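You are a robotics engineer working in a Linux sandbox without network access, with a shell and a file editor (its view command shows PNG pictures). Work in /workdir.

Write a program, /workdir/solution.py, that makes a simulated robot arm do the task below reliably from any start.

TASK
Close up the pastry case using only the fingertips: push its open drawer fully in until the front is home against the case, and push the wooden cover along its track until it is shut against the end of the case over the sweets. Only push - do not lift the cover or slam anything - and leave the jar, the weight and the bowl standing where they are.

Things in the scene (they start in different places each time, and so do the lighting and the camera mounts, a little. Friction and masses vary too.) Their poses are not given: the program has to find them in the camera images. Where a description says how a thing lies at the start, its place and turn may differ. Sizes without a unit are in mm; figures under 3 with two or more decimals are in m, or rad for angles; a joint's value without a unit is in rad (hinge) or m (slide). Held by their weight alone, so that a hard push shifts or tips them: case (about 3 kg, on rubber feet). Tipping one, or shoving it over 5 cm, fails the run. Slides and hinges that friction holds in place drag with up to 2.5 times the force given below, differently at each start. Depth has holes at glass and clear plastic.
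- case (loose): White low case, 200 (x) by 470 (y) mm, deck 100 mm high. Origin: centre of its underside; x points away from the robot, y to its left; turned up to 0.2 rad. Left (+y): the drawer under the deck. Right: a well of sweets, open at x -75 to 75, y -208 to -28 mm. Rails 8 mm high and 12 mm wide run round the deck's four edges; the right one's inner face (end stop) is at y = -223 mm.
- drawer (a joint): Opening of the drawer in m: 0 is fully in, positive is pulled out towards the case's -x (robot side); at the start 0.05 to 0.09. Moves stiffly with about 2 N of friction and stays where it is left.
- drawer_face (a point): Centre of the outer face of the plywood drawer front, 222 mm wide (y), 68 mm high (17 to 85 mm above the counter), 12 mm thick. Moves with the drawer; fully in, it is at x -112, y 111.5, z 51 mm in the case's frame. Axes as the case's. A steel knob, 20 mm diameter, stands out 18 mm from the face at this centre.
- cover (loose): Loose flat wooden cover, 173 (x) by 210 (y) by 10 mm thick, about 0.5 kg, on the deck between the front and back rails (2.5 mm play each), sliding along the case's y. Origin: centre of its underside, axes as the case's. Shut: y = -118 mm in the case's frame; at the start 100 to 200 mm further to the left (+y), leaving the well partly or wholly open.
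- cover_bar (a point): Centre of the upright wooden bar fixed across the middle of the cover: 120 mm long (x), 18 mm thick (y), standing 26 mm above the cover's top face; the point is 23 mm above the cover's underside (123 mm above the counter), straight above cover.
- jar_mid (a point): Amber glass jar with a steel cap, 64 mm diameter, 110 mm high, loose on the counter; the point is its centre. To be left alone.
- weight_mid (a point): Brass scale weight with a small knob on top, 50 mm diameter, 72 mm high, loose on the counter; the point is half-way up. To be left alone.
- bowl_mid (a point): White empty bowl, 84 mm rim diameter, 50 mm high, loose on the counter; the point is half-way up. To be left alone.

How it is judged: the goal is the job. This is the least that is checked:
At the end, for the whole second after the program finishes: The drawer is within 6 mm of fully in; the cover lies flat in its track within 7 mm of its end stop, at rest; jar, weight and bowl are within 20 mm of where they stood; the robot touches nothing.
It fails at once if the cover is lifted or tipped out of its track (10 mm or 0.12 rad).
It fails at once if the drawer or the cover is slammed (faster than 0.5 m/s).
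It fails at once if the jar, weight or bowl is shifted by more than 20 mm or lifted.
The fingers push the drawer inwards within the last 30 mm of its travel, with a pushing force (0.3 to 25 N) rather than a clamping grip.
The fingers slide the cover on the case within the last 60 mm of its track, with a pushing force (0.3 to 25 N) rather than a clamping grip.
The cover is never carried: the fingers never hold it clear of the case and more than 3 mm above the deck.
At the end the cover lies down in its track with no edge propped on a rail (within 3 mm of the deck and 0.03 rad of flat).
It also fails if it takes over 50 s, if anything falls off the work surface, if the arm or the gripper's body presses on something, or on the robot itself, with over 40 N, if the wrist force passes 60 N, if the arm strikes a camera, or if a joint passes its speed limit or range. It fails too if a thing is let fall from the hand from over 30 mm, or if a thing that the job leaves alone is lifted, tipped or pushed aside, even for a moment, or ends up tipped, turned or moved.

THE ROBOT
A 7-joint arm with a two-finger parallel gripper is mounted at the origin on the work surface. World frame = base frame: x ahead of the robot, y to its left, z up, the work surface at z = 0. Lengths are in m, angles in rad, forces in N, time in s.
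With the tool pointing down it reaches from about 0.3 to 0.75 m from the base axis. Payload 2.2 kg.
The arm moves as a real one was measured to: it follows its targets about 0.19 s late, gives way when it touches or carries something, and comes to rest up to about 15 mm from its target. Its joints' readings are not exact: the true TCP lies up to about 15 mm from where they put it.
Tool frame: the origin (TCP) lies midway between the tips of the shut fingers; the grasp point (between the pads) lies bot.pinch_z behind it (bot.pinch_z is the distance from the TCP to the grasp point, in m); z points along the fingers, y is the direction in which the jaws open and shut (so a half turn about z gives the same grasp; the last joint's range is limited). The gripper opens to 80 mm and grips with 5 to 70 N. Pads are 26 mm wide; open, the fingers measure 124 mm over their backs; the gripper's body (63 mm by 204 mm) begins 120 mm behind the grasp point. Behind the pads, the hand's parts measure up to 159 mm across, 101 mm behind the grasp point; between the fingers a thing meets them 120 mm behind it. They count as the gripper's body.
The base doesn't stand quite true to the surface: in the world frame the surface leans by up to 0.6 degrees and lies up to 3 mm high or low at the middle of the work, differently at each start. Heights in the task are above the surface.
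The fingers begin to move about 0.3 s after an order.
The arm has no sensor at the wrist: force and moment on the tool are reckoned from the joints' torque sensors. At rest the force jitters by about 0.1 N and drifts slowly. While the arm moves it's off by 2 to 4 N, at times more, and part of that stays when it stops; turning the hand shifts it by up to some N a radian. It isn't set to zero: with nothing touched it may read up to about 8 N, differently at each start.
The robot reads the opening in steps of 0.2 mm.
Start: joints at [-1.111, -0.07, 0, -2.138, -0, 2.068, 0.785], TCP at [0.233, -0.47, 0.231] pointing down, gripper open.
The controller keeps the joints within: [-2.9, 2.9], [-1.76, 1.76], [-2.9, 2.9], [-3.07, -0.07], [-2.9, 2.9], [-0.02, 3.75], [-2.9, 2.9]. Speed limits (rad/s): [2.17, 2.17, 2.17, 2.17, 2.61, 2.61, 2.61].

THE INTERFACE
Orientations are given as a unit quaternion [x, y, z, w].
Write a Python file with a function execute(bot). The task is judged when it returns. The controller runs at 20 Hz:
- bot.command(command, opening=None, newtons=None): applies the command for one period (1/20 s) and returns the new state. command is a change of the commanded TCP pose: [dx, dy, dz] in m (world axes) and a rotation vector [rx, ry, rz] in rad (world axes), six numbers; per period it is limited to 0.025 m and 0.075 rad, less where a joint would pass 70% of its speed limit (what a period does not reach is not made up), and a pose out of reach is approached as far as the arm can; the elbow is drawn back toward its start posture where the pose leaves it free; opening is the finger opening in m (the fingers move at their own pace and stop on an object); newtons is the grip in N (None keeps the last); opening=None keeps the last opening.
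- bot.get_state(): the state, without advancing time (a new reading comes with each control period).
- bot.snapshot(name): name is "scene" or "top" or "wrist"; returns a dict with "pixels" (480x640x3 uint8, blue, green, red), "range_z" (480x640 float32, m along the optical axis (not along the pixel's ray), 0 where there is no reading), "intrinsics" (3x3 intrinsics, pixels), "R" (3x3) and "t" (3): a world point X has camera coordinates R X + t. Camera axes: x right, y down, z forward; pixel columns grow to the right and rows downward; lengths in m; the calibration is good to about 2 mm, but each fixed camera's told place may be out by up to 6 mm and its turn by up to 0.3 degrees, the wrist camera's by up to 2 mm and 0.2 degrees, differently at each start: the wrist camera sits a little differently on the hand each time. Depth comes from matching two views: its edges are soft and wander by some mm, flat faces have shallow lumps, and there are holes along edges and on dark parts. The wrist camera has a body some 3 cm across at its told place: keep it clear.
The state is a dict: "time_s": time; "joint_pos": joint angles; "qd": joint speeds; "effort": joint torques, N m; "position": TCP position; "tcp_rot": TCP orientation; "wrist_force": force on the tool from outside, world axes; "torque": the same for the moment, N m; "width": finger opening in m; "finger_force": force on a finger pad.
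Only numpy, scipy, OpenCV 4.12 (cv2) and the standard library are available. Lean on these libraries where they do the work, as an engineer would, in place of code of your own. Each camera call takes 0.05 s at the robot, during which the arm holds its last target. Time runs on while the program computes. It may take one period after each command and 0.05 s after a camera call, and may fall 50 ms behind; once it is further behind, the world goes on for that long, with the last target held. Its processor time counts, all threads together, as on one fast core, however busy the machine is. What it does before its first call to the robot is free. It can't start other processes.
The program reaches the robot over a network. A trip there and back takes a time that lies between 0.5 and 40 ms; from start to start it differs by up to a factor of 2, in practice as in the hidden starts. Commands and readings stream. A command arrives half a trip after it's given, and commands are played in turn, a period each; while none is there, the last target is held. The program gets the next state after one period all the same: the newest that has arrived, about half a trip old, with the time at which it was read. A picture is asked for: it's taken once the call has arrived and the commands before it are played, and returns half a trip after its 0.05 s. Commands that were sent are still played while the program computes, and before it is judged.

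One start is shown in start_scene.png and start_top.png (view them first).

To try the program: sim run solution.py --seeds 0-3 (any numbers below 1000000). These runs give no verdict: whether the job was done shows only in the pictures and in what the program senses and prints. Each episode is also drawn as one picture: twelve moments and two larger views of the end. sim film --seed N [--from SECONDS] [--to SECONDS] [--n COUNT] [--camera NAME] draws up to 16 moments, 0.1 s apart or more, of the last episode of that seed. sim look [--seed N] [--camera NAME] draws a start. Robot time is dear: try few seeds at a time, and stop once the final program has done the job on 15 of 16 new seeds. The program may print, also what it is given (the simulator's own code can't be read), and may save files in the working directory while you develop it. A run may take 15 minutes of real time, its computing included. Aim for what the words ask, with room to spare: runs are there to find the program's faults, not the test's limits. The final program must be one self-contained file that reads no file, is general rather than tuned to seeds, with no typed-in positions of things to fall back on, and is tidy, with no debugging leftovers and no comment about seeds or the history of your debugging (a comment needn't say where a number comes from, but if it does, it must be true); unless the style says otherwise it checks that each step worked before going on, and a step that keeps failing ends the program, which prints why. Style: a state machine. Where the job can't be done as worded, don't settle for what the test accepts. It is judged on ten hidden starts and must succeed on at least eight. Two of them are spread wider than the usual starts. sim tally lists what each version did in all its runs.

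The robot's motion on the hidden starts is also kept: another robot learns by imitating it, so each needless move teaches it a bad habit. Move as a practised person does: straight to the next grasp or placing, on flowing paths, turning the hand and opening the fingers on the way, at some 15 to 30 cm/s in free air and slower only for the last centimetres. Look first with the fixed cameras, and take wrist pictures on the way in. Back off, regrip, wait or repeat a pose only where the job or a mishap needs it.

View /workdir/start_scene.png

View /workdir/start_top.png

```bash
cd /workdir; ls -la; sim --help; sim run --help; sim look --help; sim film --help; python3 --version; nproc
```

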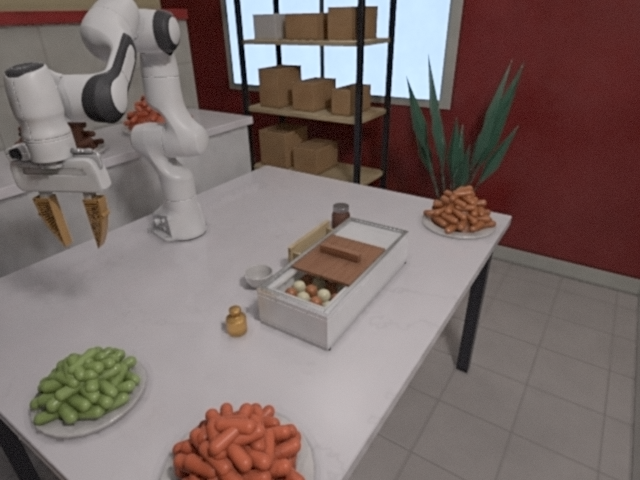

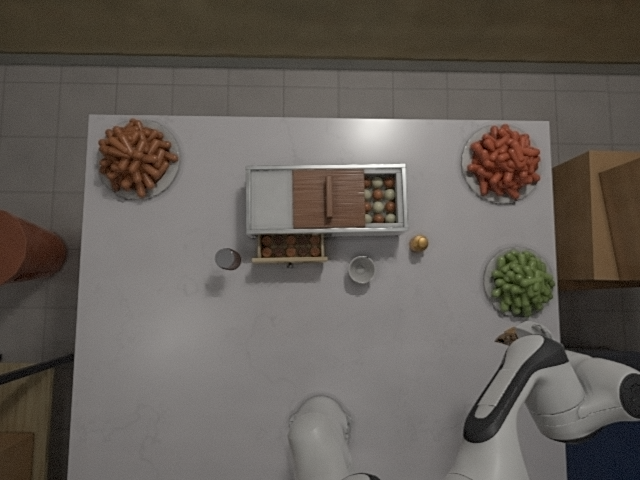

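```text
total 796
drwxr-xr-x  3 agent agent   4096 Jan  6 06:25 .
drwxr-xr-x 23 root  root    4096 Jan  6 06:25 ..
drwxr-xr-x  2 agent agent   4096 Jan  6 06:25 pics
-rw-r--r--  1 agent agent 398533 Jan  1  1970 start_scene.png
-rw-r--r--  1 agent agent 397401 Jan  1  1970 start_top.png
usage: sim [-h] {run,look,film,tally} ...

positional arguments:
  {run,look,film,tally}

options:
  -h, --help            show this help message and exit
usage: sim run [-h] [--seeds SEEDS] [--film] program

positional arguments:
  program

options:
  -h, --help     show this help message and exit
  --seeds SEEDS
  --film
usage: sim look [-h] [--seed SEED] [--camera CAMERA]

options:
  -h, --help       show this help message and exit
  --seed SEED
  --camera CAMERA
usage: sim film [-h] [--seed SEED] [--from START] [--to STOP] [--n N]
                [--camera CAMERA]

options:
  -h, --help       show this help message and exit
  --seed SEED
  --from START
  --to STOP
  --n N
  --camera CAMERA
Python 3.13.15
4
```

```bash
cd /workdir; mkdir -p data; cat > cap.py <<'E'
import numpy as np, pickle, os
def execute(bot):
    d={n:bot.snapshot(n) for n in ("top","scene","wrist")}
    d['top2']=bot.snapshot('top')
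    d['state']=bot.get_state(); d['pinch']=bot.pinch_z
    k=len(os.listdir('/workdir/data'))
    pickle.dump(d,open('/workdir/data/s%02d.pkl'%k,'wb'))
    print(k,d['state'],bot.pinch_z, [a for a in dir(bot) if a[0]!='_'])
    for n in ("top","scene","wrist"): print(n,d[n]['intrinsics'].ravel(),-d[n]['R'].T@d[n]['t'],d[n]['R'].round(3).tolist())
E
time sim run cap.py --seeds 0-7; ls data pics
```

```text
seed 0: ran (1.64 s)
  peaks (forces smoothed over 0.04 s; joint_speed as a share of its limit): {'wrist_N': 0.06, 'joint_speed': 0.0}
  printed:
    0 {'time_s': 0.325, 'joint_pos': array([-1.11100182e+00, -7.08105026e-02,  7.15351598e-05, -2.13706120e+00,
           -9.26252550e-07,  2.06795491e+00,  7.85001779e-01]), 'qd': array([ 0.0002488 ,  0.00223353, -0.00011906,  0.00057226, -0.00082398,
            0.00012923,  0.00036995]), 'effort': array([ -1.80702583, -29.96554405,  -1.86945597,  25.2842471 ,
             0.19512424,   3.19089032,   0.0935025 ]), 'position': array([ 0.23323806, -0.47092161,  0.23190944]), 'tcp_rot': array([ 8.49654538e-01, -5.27339018e-01,  7.22446525e-04,  4.51843366e-04]), 'wrist_force': array([ 2.09019158,  2.80891942, -4.76873077]), 'torque': array([ 0.39249786, -0.12522929,  0.11048289]), 'finger_force': 0.0, 'width': 0.080444} 0.0189 ['MotionError', 'command', 'get_state', 'pinch_z', 'snapshot']
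    top [398.65738145   0.         310.82389819   0.         398.65738145
     247.69267827   0.           0.           1.        ] [0.42540082 0.02487475 1.23602005] [[-0.007, -1.0, -0.004], [-0.995, 0.008, -0.095], [0.095, 0.003, -0.995]]
    scene [430.2502272    0.         311.69339419   0.         430.2502272
     240.28240275   0.           0.           1.        ] [ 1.17065897 -0.87249791  0.72820815] [[0.815, 0.58, 0.005], [0.288, -0.397, -0.871], [-0.504, 0.711, -0.491]]
    wrist [355.13906857   0.         312.91120299   0.         355.13906857
     236.63295606   0.           0.           1.        ] [ 0.2491791  -0.55728835  0.41746876] [[-0.896, -0.443, -0.001], [-0.426, 0.86, 0.282], [-0.124, 0.253, -0.96]]
seed 1: ran (1.62 s)
  peaks (forces smoothed over 0.04 s; joint_speed as a share of its limit): {'wrist_N': 0.07, 'joint_speed': 0.0}
  printed:
    3 {'time_s': 0.3083, 'joint_pos': array([-1.11100230e+00, -7.08078955e-02,  2.16084715e-05, -2.13705499e+00,
           -3.23980811e-06,  2.06795156e+00,  7.84999141e-01]), 'qd': array([-1.93880357e-04,  1.71840318e-03,  2.30995480e-04,  6.35839239e-04,
            1.10632139e-04, -8.84801409e-04,  2.49565980e-05]), 'effort': array([  1.08821736, -28.35238783,   1.03280458,  22.30414921,
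             0.6477434 ,   2.07404833,  -0.05559658]), 'position': array([ 0.2332148 , -0.4709346 ,  0.23191067]), 'tcp_rot': array([ 8.49642264e-01, -5.27358794e-01,  7.22939693e-04,  4.51294453e-04]), 'wrist_force': array([ 0.07226143, -3.48789884, -1.30417334]), 'torque': array([ 0.00595219,  0.01200563, -0.04715361]), 'finger_force': 0.0, 'width': 0.080444} 0.0189 ['MotionError', 'command', 'get_state', 'pinch_z', 'snapshot']
    top [398.65738145   0.         310.82389819   0.         398.65738145
     247.69267827   0.           0.           1.        ] [0.4180762  0.0430151  1.25526023] [[-0.02, -1.0, -0.002], [-0.995, 0.02, -0.096], [0.097, 0.0, -0.995]]
    scene [430.2502272    0.         311.69339419   0.         430.2502272
     240.28240275   0.           0.           1.        ] [ 1.17903018 -0.88946709  0.68733233] [[0.82, 0.573, 0.001], [0.266, -0.379, -0.886], [-0.507, 0.727, -0.463]]
    wrist [355.13906857   0.         312.91120299   0.         355.13906857
     236.63295606   0.           0.           1.        ] [ 0.24914891 -0.5573013   0.41746922] [[-0.896, -0.443, -0.001], [-0.426, 0.86, 0.282], [-0.124, 0.253, -0.96]]
seed 2: ran (1.66 s)
  peaks (forces smoothed over 0.04 s; joint_speed as a share of its limit): {'wrist_N': 0.06, 'joint_speed': 0.0}
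  printed:
    2 {'time_s': 0.3417, 'joint_pos': array([-1.11099955e+00, -7.08059721e-02,  9.07222114e-05, -2.13705808e+00,
            5.26949008e-07,  2.06795371e+00,  7.84997169e-01]), 'qd': array([-0.00042267, -0.0008547 ,  0.00107976, -0.00127341, -0.00117907,
            0.00018141, -0.00091733]), 'effort': array([ 5.04105854e-02, -2.97055994e+01, -4.44201056e-03,  2.43552917e+01,
            2.95211097e-01,  2.63039032e+00,  4.15474909e-02]), 'position': array([ 0.23324853, -0.47091697,  0.23190841]), 'tcp_rot': array([ 8.49661216e-01, -5.27328260e-01,  7.21319147e-04,  4.51181875e-04]), 'wrist_force': array([-0.24708904, -0.79886622, -4.38543206]), 'torque': array([ 0.15944499, -0.32452254,  0.05688509]), 'finger_force': 0.0, 'width': 0.080444} 0.0189 ['MotionError', 'command', 'get_state', 'pinch_z', 'snapshot']
    top [398.65738145   0.         310.82389819   0.         398.65738145
     247.69267827   0.           0.           1.        ] [0.41689515 0.0505446  1.25907666] [[0.015, -1.0, 0.019], [-0.995, -0.016, -0.102], [0.102, -0.018, -0.995]]
    scene [430.2502272    0.         311.69339419   0.         430.2502272
     240.28240275   0.           0.           1.        ] [ 1.18857946 -0.86722461  0.71076924] [[0.813, 0.582, -0.017], [0.273, -0.406, -0.872], [-0.514, 0.705, -0.489]]
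    wrist [355.13906857   0.         312.91120299   0.         355.13906857
     236.63295606   0.           0.           1.        ] [ 0.24918914 -0.55728443  0.41746778] [[-0.896, -0.443, -0.001], [-0.426, 0.86, 0.282], [-0.124, 0.253, -0.96]]
seed 3: ran (1.63 s)
  peaks (forces smoothed over 0.04 s; joint_speed as a share of its limit): {'wrist_N': 0.08, 'joint_speed': 0.0}
  printed:
    1 {'time_s': 0.3167, 'joint_pos': array([-1.11100217e+00, -7.08090047e-02,  1.32312938e-04, -2.13705772e+00,
           -2.91604782e-06,  2.06794667e+00,  7.84999195e-01]), 'qd': array([ 5.77926215e-04,  1.50253150e-03, -5.77204959e-04, -1.08769879e-04,
           -3.22274001e-06, -5.26098816e-04, -3.61383047e-04]), 'effort': array([ -1.22036638, -26.71110396,  -1.30831725,  21.64156868,
             0.41181906,   2.09048988,   0.05842632]), 'position': array([ 0.23326508, -0.47090683,  0.23190955]), 'tcp_rot': array([ 8.49671363e-01, -5.27311913e-01,  7.18207611e-04,  4.52743721e-04]), 'wrist_force': array([1.3979204 , 0.62117942, 1.37364217]), 'torque': array([-0.01924295, -0.11880069,  0.06666429]), 'finger_force': 0.0, 'width': 0.080444} 0.0189 ['MotionError', 'command', 'get_state', 'pinch_z', 'snapshot']
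    top [398.65738145   0.         310.82389819   0.         398.65738145
     247.69267827   0.           0.           1.        ] [0.41964478 0.03886011 1.25732022] [[0.023, -1.0, -0.011], [-0.997, -0.023, -0.08], [0.08, 0.013, -0.997]]
    scene [430.2502272    0.         311.69339419   0.         430.2502272
     240.28240275   0.           0.           1.        ] [ 1.18193251 -0.8797816   0.71930231] [[0.811, 0.585, 0.005], [0.294, -0.401, -0.868], [-0.505, 0.705, -0.497]]
    wrist [355.13906857   0.         312.91120299   0.         355.13906857
     236.63295606   0.           0.           1.        ] [ 0.24921103 -0.55727405  0.41747164] [[-0.896, -0.444, -0.001], [-0.426, 0.86, 0.282], [-0.124, 0.253, -0.96]]
seed 4: ran (1.62 s)
  peaks (forces smoothed over 0.04 s; joint_speed as a share of its limit): {'wrist_N': 0.06, 'joint_speed': 0.0}
  printed:
    4 {'time_s': 0.3, 'joint_pos': array([-1.11099830e+00, -7.08096220e-02,  2.72704215e-05, -2.13706036e+00,
            3.29468608e-06,  2.06795080e+00,  7.84999918e-01]), 'qd': array([-8.32985887e-04,  5.82411096e-05, -5.76598414e-04,  3.77125333e-04,
           -7.72090165e-04, -7.73689449e-04,  3.25900300e-04]), 'effort': array([  2.39458145, -27.95765311,   2.31653785,  23.26845066,
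             1.48692235,   2.64612153,   0.18317077]), 'position': array([ 0.23321963, -0.47092961,  0.23190901]), 'tcp_rot': array([ 8.49643784e-01, -5.27356349e-01,  7.22479896e-04,  4.47858126e-04]), 'wrist_force': array([-4.56484859, -1.14832609, -1.04638013]), 'torque': array([-0.1727032 ,  0.6547315 ,  0.19859132]), 'finger_force': 0.0, 'width': 0.080444} 0.0189 ['MotionError', 'command', 'get_state', 'pinch_z', 'snapshot']
    top [398.65738145   0.         310.82389819   0.         398.65738145
     247.69267827   0.           0.           1.        ] [0.4161418  0.03144724 1.26151525] [[0.012, -1.0, -0.013], [-0.995, -0.011, -0.102], [0.102, 0.014, -0.995]]
    scene [430.2502272    0.         311.69339419   0.         430.2502272
     240.28240275   0.           0.           1.        ] [ 1.19085382 -0.85136384  0.71806383] [[0.806, 0.592, -0.017], [0.269, -0.392, -0.88], [-0.528, 0.704, -0.475]]
    wrist [355.13906857   0.         312.91120299   0.         355.13906857
     236.63295606   0.           0.           1.        ] [ 0.24915228 -0.55729962  0.41747022] [[-0.896, -0.443, -0.001], [-0.426, 0.86, 0.282], [-0.124, 0.253, -0.96]]
seed 5: ran (1.59 s)
  peaks (forces smoothed over 0.04 s; joint_speed as a share of its limit): {'wrist_N': 0.05, 'joint_speed': 0.0}
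  printed:
    5 {'time_s': 0.2833, 'joint_pos': array([-1.11099957e+00, -7.08010067e-02,  8.94943779e-05, -2.13706001e+00,
            3.90481688e-06,  2.06795694e+00,  7.84999375e-01]), 'qd': array([-5.69064039e-04,  1.39437637e-04, -6.18103306e-04, -4.47551119e-04,
           -8.05212790e-05,  1.70913101e-03,  1.78904525e-04]), 'effort': array([  0.97261503, -26.95136862,   0.86209782,  21.1347542 ,
             0.97511628,   1.02248295,  -0.35538011]), 'position': array([ 0.23324852, -0.47091663,  0.23190519]), 'tcp_rot': array([ 8.49659884e-01, -5.27330409e-01,  7.20570350e-04,  4.48917345e-04]), 'wrist_force': array([ 0.0393779 , -3.24024507, -0.96595177]), 'torque': array([-1.1741871 ,  0.06184092, -0.34693276]), 'finger_force': 0.0, 'width': 0.080444} 0.0189 ['MotionError', 'command', 'get_state', 'pinch_z', 'snapshot']
    top [398.65738145   0.         310.82389819   0.         398.65738145
     247.69267827   0.           0.           1.        ] [0.41786482 0.04347119 1.24473836] [[-0.016, -1.0, 0.009], [-0.996, 0.015, -0.09], [0.09, -0.01, -0.996]]
    scene [430.2502272    0.         311.69339419   0.         430.2502272
     240.28240275   0.           0.           1.        ] [ 1.17699107 -0.88675349  0.70765332] [[0.815, 0.579, 0.022], [0.291, -0.377, -0.879], [-0.5, 0.723, -0.476]]
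    wrist [355.13906857   0.         312.91120299   0.         355.13906857
     236.63295606   0.           0.           1.        ] [ 0.2491856  -0.55728616  0.41746693] [[-0.896, -0.443, -0.001], [-0.426, 0.86, 0.282], [-0.124, 0.253, -0.96]]
seed 6: ran (1.6 s)
  peaks (forces smoothed over 0.04 s; joint_speed as a share of its limit): {'wrist_N': 0.04, 'joint_speed': 0.0}
  printed:
    6 {'time_s': 0.2917, 'joint_pos': array([-1.11099900e+00, -7.08072786e-02,  3.20078399e-05, -2.13706202e+00,
            7.96324381e-07,  2.06795237e+00,  7.84999792e-01]), 'qd': array([ 4.26864373e-04, -6.43990366e-04, -4.69580560e-04, -2.49712575e-04,
           -5.44289663e-04,  2.49121957e-05, -4.31638081e-04]), 'effort': array([  0.34644442, -27.32780094,   0.28059442,  23.84411844,
             0.10681999,   3.40192463,  -0.71600796]), 'position': array([ 0.23322077, -0.47092854,  0.23190714]), 'tcp_rot': array([ 8.49645193e-01, -5.27354080e-01,  7.20777569e-04,  4.48289634e-04]), 'wrist_force': array([-1.021798  ,  4.35909455,  0.3710704 ]), 'torque': array([ 0.64552946,  0.22944353, -0.69995291]), 'finger_force': 0.0, 'width': 0.080444} 0.0189 ['MotionError', 'command', 'get_state', 'pinch_z', 'snapshot']
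    top [398.65738145   0.         310.82389819   0.         398.65738145
     247.69267827   0.           0.           1.        ] [0.45370676 0.02599891 1.25085112] [[0.013, -1.0, 0.001], [-0.997, -0.013, -0.072], [0.072, 0.0, -0.997]]
    scene [430.2502272    0.         311.69339419   0.         430.2502272
     240.28240275   0.           0.           1.        ] [ 1.17733757 -0.87548494  0.71945289] [[0.817, 0.577, -0.001], [0.277, -0.393, -0.877], [-0.506, 0.716, -0.481]]
    wrist [355.13906857   0.         312.91120299   0.         355.13906857
     236.63295606   0.           0.           1.        ] [ 0.2491543  -0.55729916  0.41746878] [[-0.896, -0.443, -0.001], [-0.426, 0.86, 0.282], [-0.124, 0.253, -0.96]]
seed 7: ran (1.66 s)
  peaks (forces smoothed over 0.04 s; joint_speed as a share of its limit): {'wrist_N': 0.05, 'joint_speed': 0.0}
  printed:
    7 {'time_s': 0.3417, 'joint_pos': array([-1.11099939e+00, -7.08048411e-02,  1.18182526e-04, -2.13705803e+00,
            9.78451948e-07,  2.06795199e+00,  7.84999214e-01]), 'qd': array([ 7.88232244e-04, -1.40189882e-03,  2.03658745e-04,  7.62058998e-04,
            7.00741341e-05,  1.13276229e-03, -2.81705619e-04]), 'effort': array([  0.14119862, -27.14032711,   0.04445278,  21.33921442,
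             0.54589267,   1.63368987,  -0.1715573 ]), 'position': array([ 0.23326114, -0.47091002,  0.23190769]), 'tcp_rot': array([ 8.49667886e-01, -5.27317515e-01,  7.19733550e-04,  4.51092523e-04]), 'wrist_force': array([ 0.97556268, -2.79459113,  0.33850256]), 'torque': array([-0.3318275 , -0.11163674, -0.15570428]), 'finger_force': 0.0, 'width': 0.080444} 0.0189 ['MotionError', 'command', 'get_state', 'pinch_z', 'snapshot']
    top [398.65738145   0.         310.82389819   0.         398.65738145
     247.69267827   0.           0.           1.        ] [0.39867378 0.0228396  1.239194  ] [[0.03, -0.999, -0.022], [-0.993, -0.027, -0.113], [0.112, 0.025, -0.993]]
    scene [430.2502272    0.         311.69339419   0.         430.2502272
     240.28240275   0.           0.           1.        ] [ 1.16153824 -0.89121971  0.68852895] [[0.83, 0.557, -0.018], [0.249, -0.401, -0.882], [-0.498, 0.728, -0.472]]
    wrist [355.13906857   0.         312.91120299   0.         355.13906857
     236.63295606   0.           0.           1.        ] [ 0.24920097 -0.55727849  0.41746876] [[-0.896, -0.443, -0.001], [-0.426, 0.86, 0.282], [-0.124, 0.253, -0.96]]
8 run
data:
s00.pkl
s01.pkl
s02.pkl
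s03.pkl
s04.pkl
s05.pkl
s06.pkl
s07.pkl

pics:

real	0m33.101s
user	0m0.060s
sys	0m0.022s
```

```bash
cd /workdir; cat > v.py <<'E'
import numpy as np,pickle,cv2,glob
def cloud(s):
    K=s['intrinsics'];z=s['range_z'];v,u=np.mgrid[:480,:640]
    P=np.stack([(u-K[0,2])/K[0,0]*z,(v-K[1,2])/K[1,1]*z,z],-1)
    return (P-s['t'])@s['R']
if __name__=='__main__':
  rows=[];sc=[]
  for f in sorted(glob.glob('data/s*.pkl')):
    d=pickle.load(open(f,'rb'));s=d['top'];W=cloud(s)
    h=cv2.applyColorMap(np.clip((W[...,2]+.01)/.16*255,0,255).astype('u1'),cv2.COLORMAP_TURBO);h[s['range_z']==0]=0
    c=(slice(130,330),slice(180,460))
    rows.append(cv2.resize(np.hstack([s['pixels'][c],h[c]]),None,fx=1.6,fy=1.6))
    sc.append(d['scene']['pixels'])
  cv2.imwrite('a.png',np.vstack([np.hstack(rows[i:i+2]) for i in range(0,8,2)]))
  d=pickle.load(open('data/s00.pkl','rb'))
  o=[]
  for n in('scene','wrist'):
    s=d[n];W=cloud(s);h=cv2.applyColorMap(np.clip((W[...,2]+.01)/.3*255,0,255).astype('u1'),cv2.COLORMAP_TURBO);h[s['range_z']==0]=0
    o.append(np.hstack([s['pixels'],h]))
  cv2.imwrite('b.png',np.vstack(o))
E
python3 v.py
```

View /workdir/a.png

View /workdir/b.png

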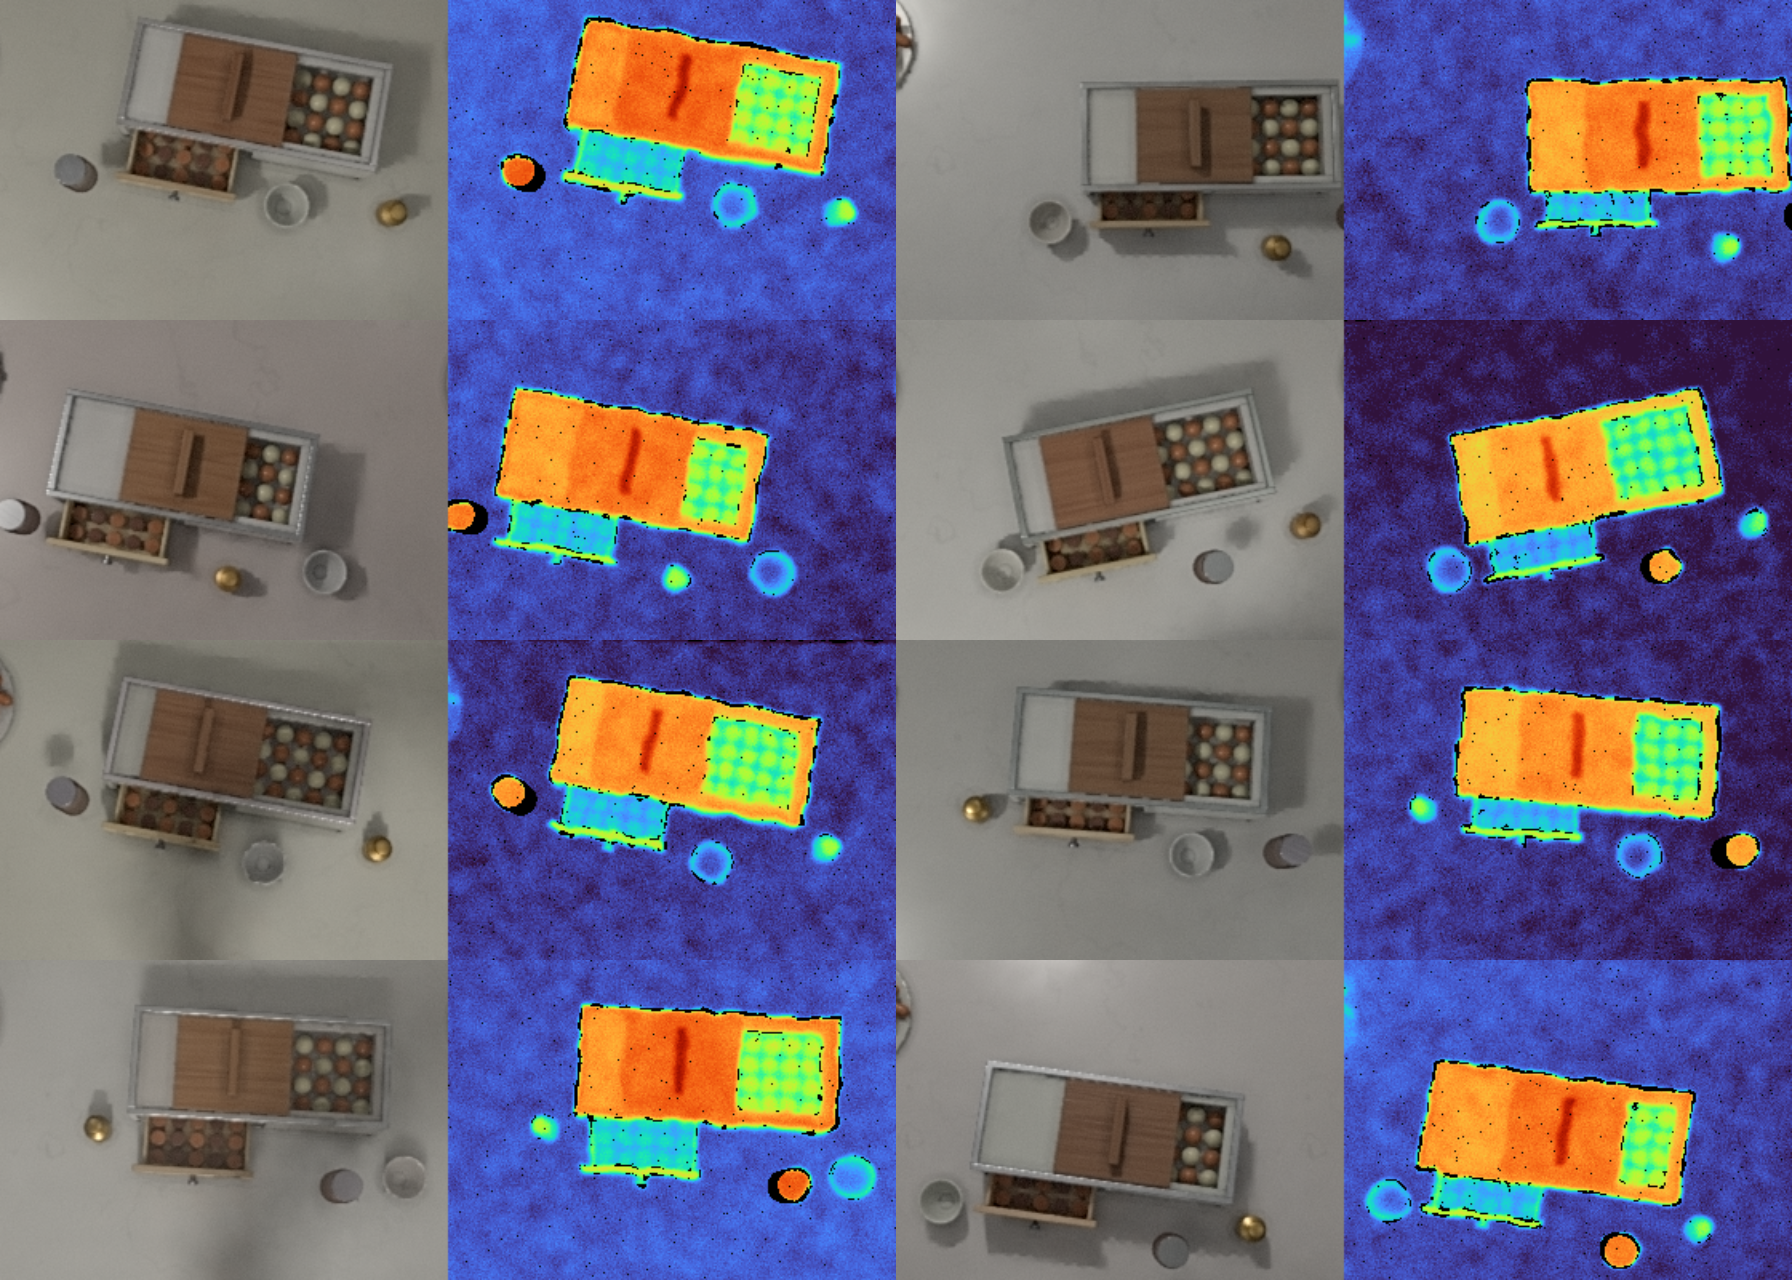

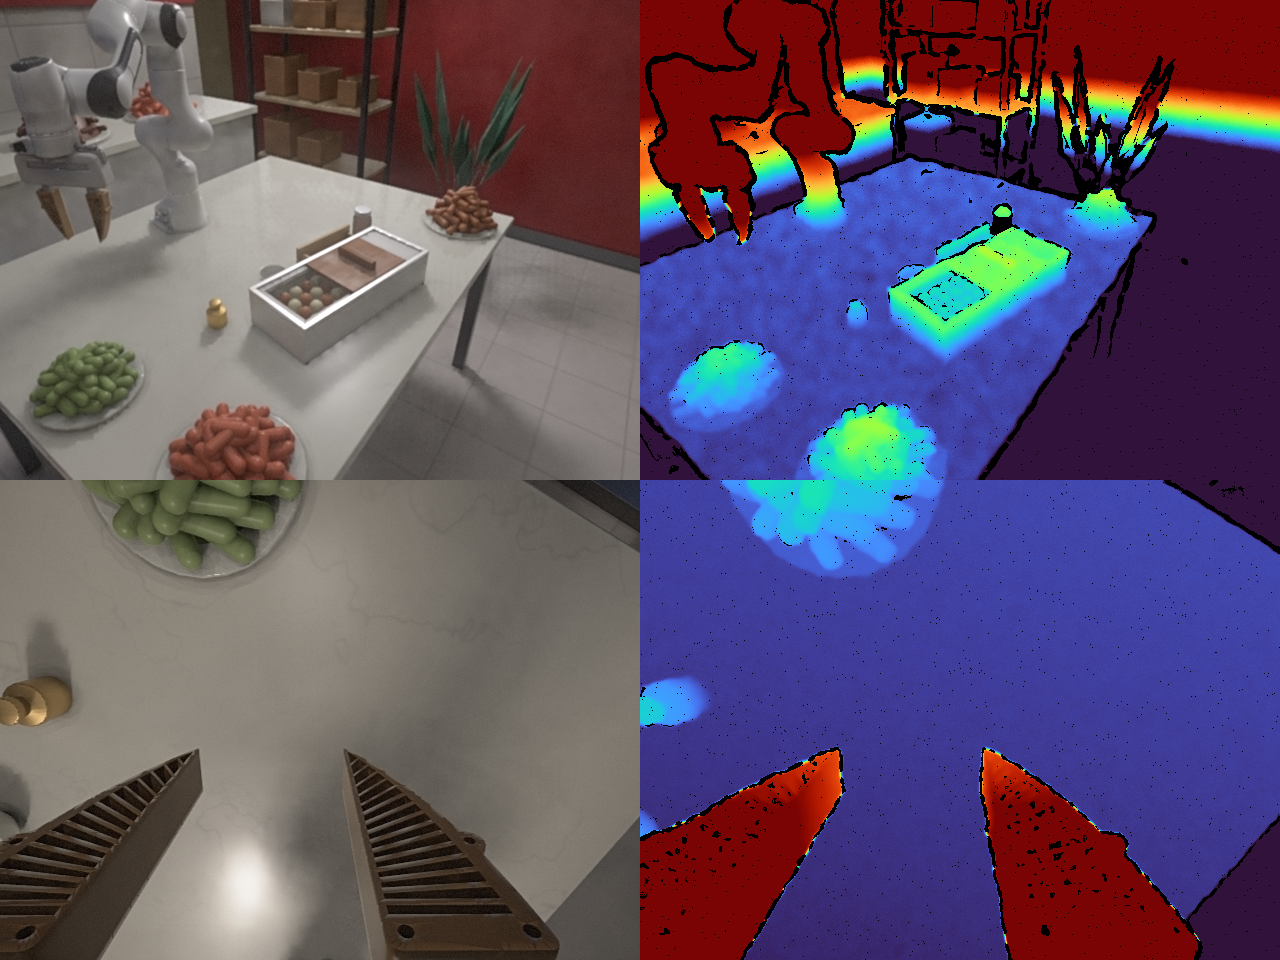

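```bash
cd /workdir; cat > f.py <<'E'
from v import *
from scipy.spatial.transform import Rotation as Ro
d=pickle.load(open('data/s00.pkl','rb'));st=d['state'];s=d['wrist']
R=Ro.from_quat(st['tcp_rot']).as_matrix()
print('cam in tool',(-s['R'].T@s['t']-st['position'])@R, (s['R']@R).round(3))
W=cloud(s)[s['range_z']>0];T=(W-st['position'])@R
T=T[T[:,2]<0.02]
for z in np.arange(0.005,-0.13,-0.01):
    m=(abs(T[:,2]-z)<.003)&(T[:,1]>0)
    m2=(abs(T[:,2]-z)<.003)&(T[:,1]<0)
    if m.sum()>5 and m2.sum()>5: print(round(z,3),(np.percentile(T[m][:,:2],[2,98],axis=0).T*1000).round(1).tolist(),(np.percentile(T[m2][:,:2],[2,98],axis=0).T*1000).round(1).tolist())
E
python3 f.py; ls -R pics; python3 -c "import matplotlib" 
```

```text
cam in tool [ 0.08478549  0.02404799 -0.18541495] [[-0.     1.     0.001]
 [-0.959 -0.    -0.283]
 [-0.283 -0.001  0.959]]
0.005 [[-118.6, 8.1], [41.3, 140.1]] [[-95.7, 8.3], [-106.8, -42.0]]
-0.005 [[-113.1, 11.8], [40.6, 164.7]] [[-55.9, 11.9], [-93.0, -39.4]]
-0.015 [[-43.3, 12.7], [40.2, 82.8]] [[-29.9, 12.5], [-78.9, -38.5]]
-0.025 [[-16.5, 12.7], [40.2, 71.4]] [[-22.0, 11.7], [-78.5, -38.2]]
-0.035 [[-37.3, 12.2], [40.2, 77.9]] [[-18.9, 12.1], [-72.7, -38.6]]
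-0.045 [[-24.2, 12.3], [40.2, 85.0]] [[-13.1, 12.8], [-68.7, -38.9]]
-0.055 [[-18.3, 12.7], [40.1, 70.3]] [[-13.9, 12.7], [-69.7, -38.7]]
-0.065 [[-12.7, 13.0], [40.3, 78.4]] [[-13.7, 12.7], [-70.4, -38.6]]
-0.075 [[-16.2, 12.8], [40.5, 81.4]] [[-11.6, 12.8], [-74.0, -38.5]]
-0.085 [[-11.5, 12.9], [40.3, 79.5]] [[-11.8, 13.1], [-76.6, -38.5]]
-0.095 [[-7.7, 13.2], [40.5, 77.2]] [[-11.8, 13.1], [-70.2, -38.5]]
-0.105 [[-5.6, 13.1], [40.6, 77.6]] [[-10.6, 13.1], [-60.8, -38.3]]
-0.115 [[2.1, 13.2], [40.6, 79.3]] [[-2.4, 13.2], [-53.7, -38.0]]
-0.125 [[9.2, 13.4], [41.6, 77.6]] [[8.4, 13.5], [-46.7, -38.4]]
pics:
Traceback (most recent call last):
  File "<string>", line 1, in <module>
    import matplotlib
ModuleNotFoundError: No module named 'matplotlib'
```

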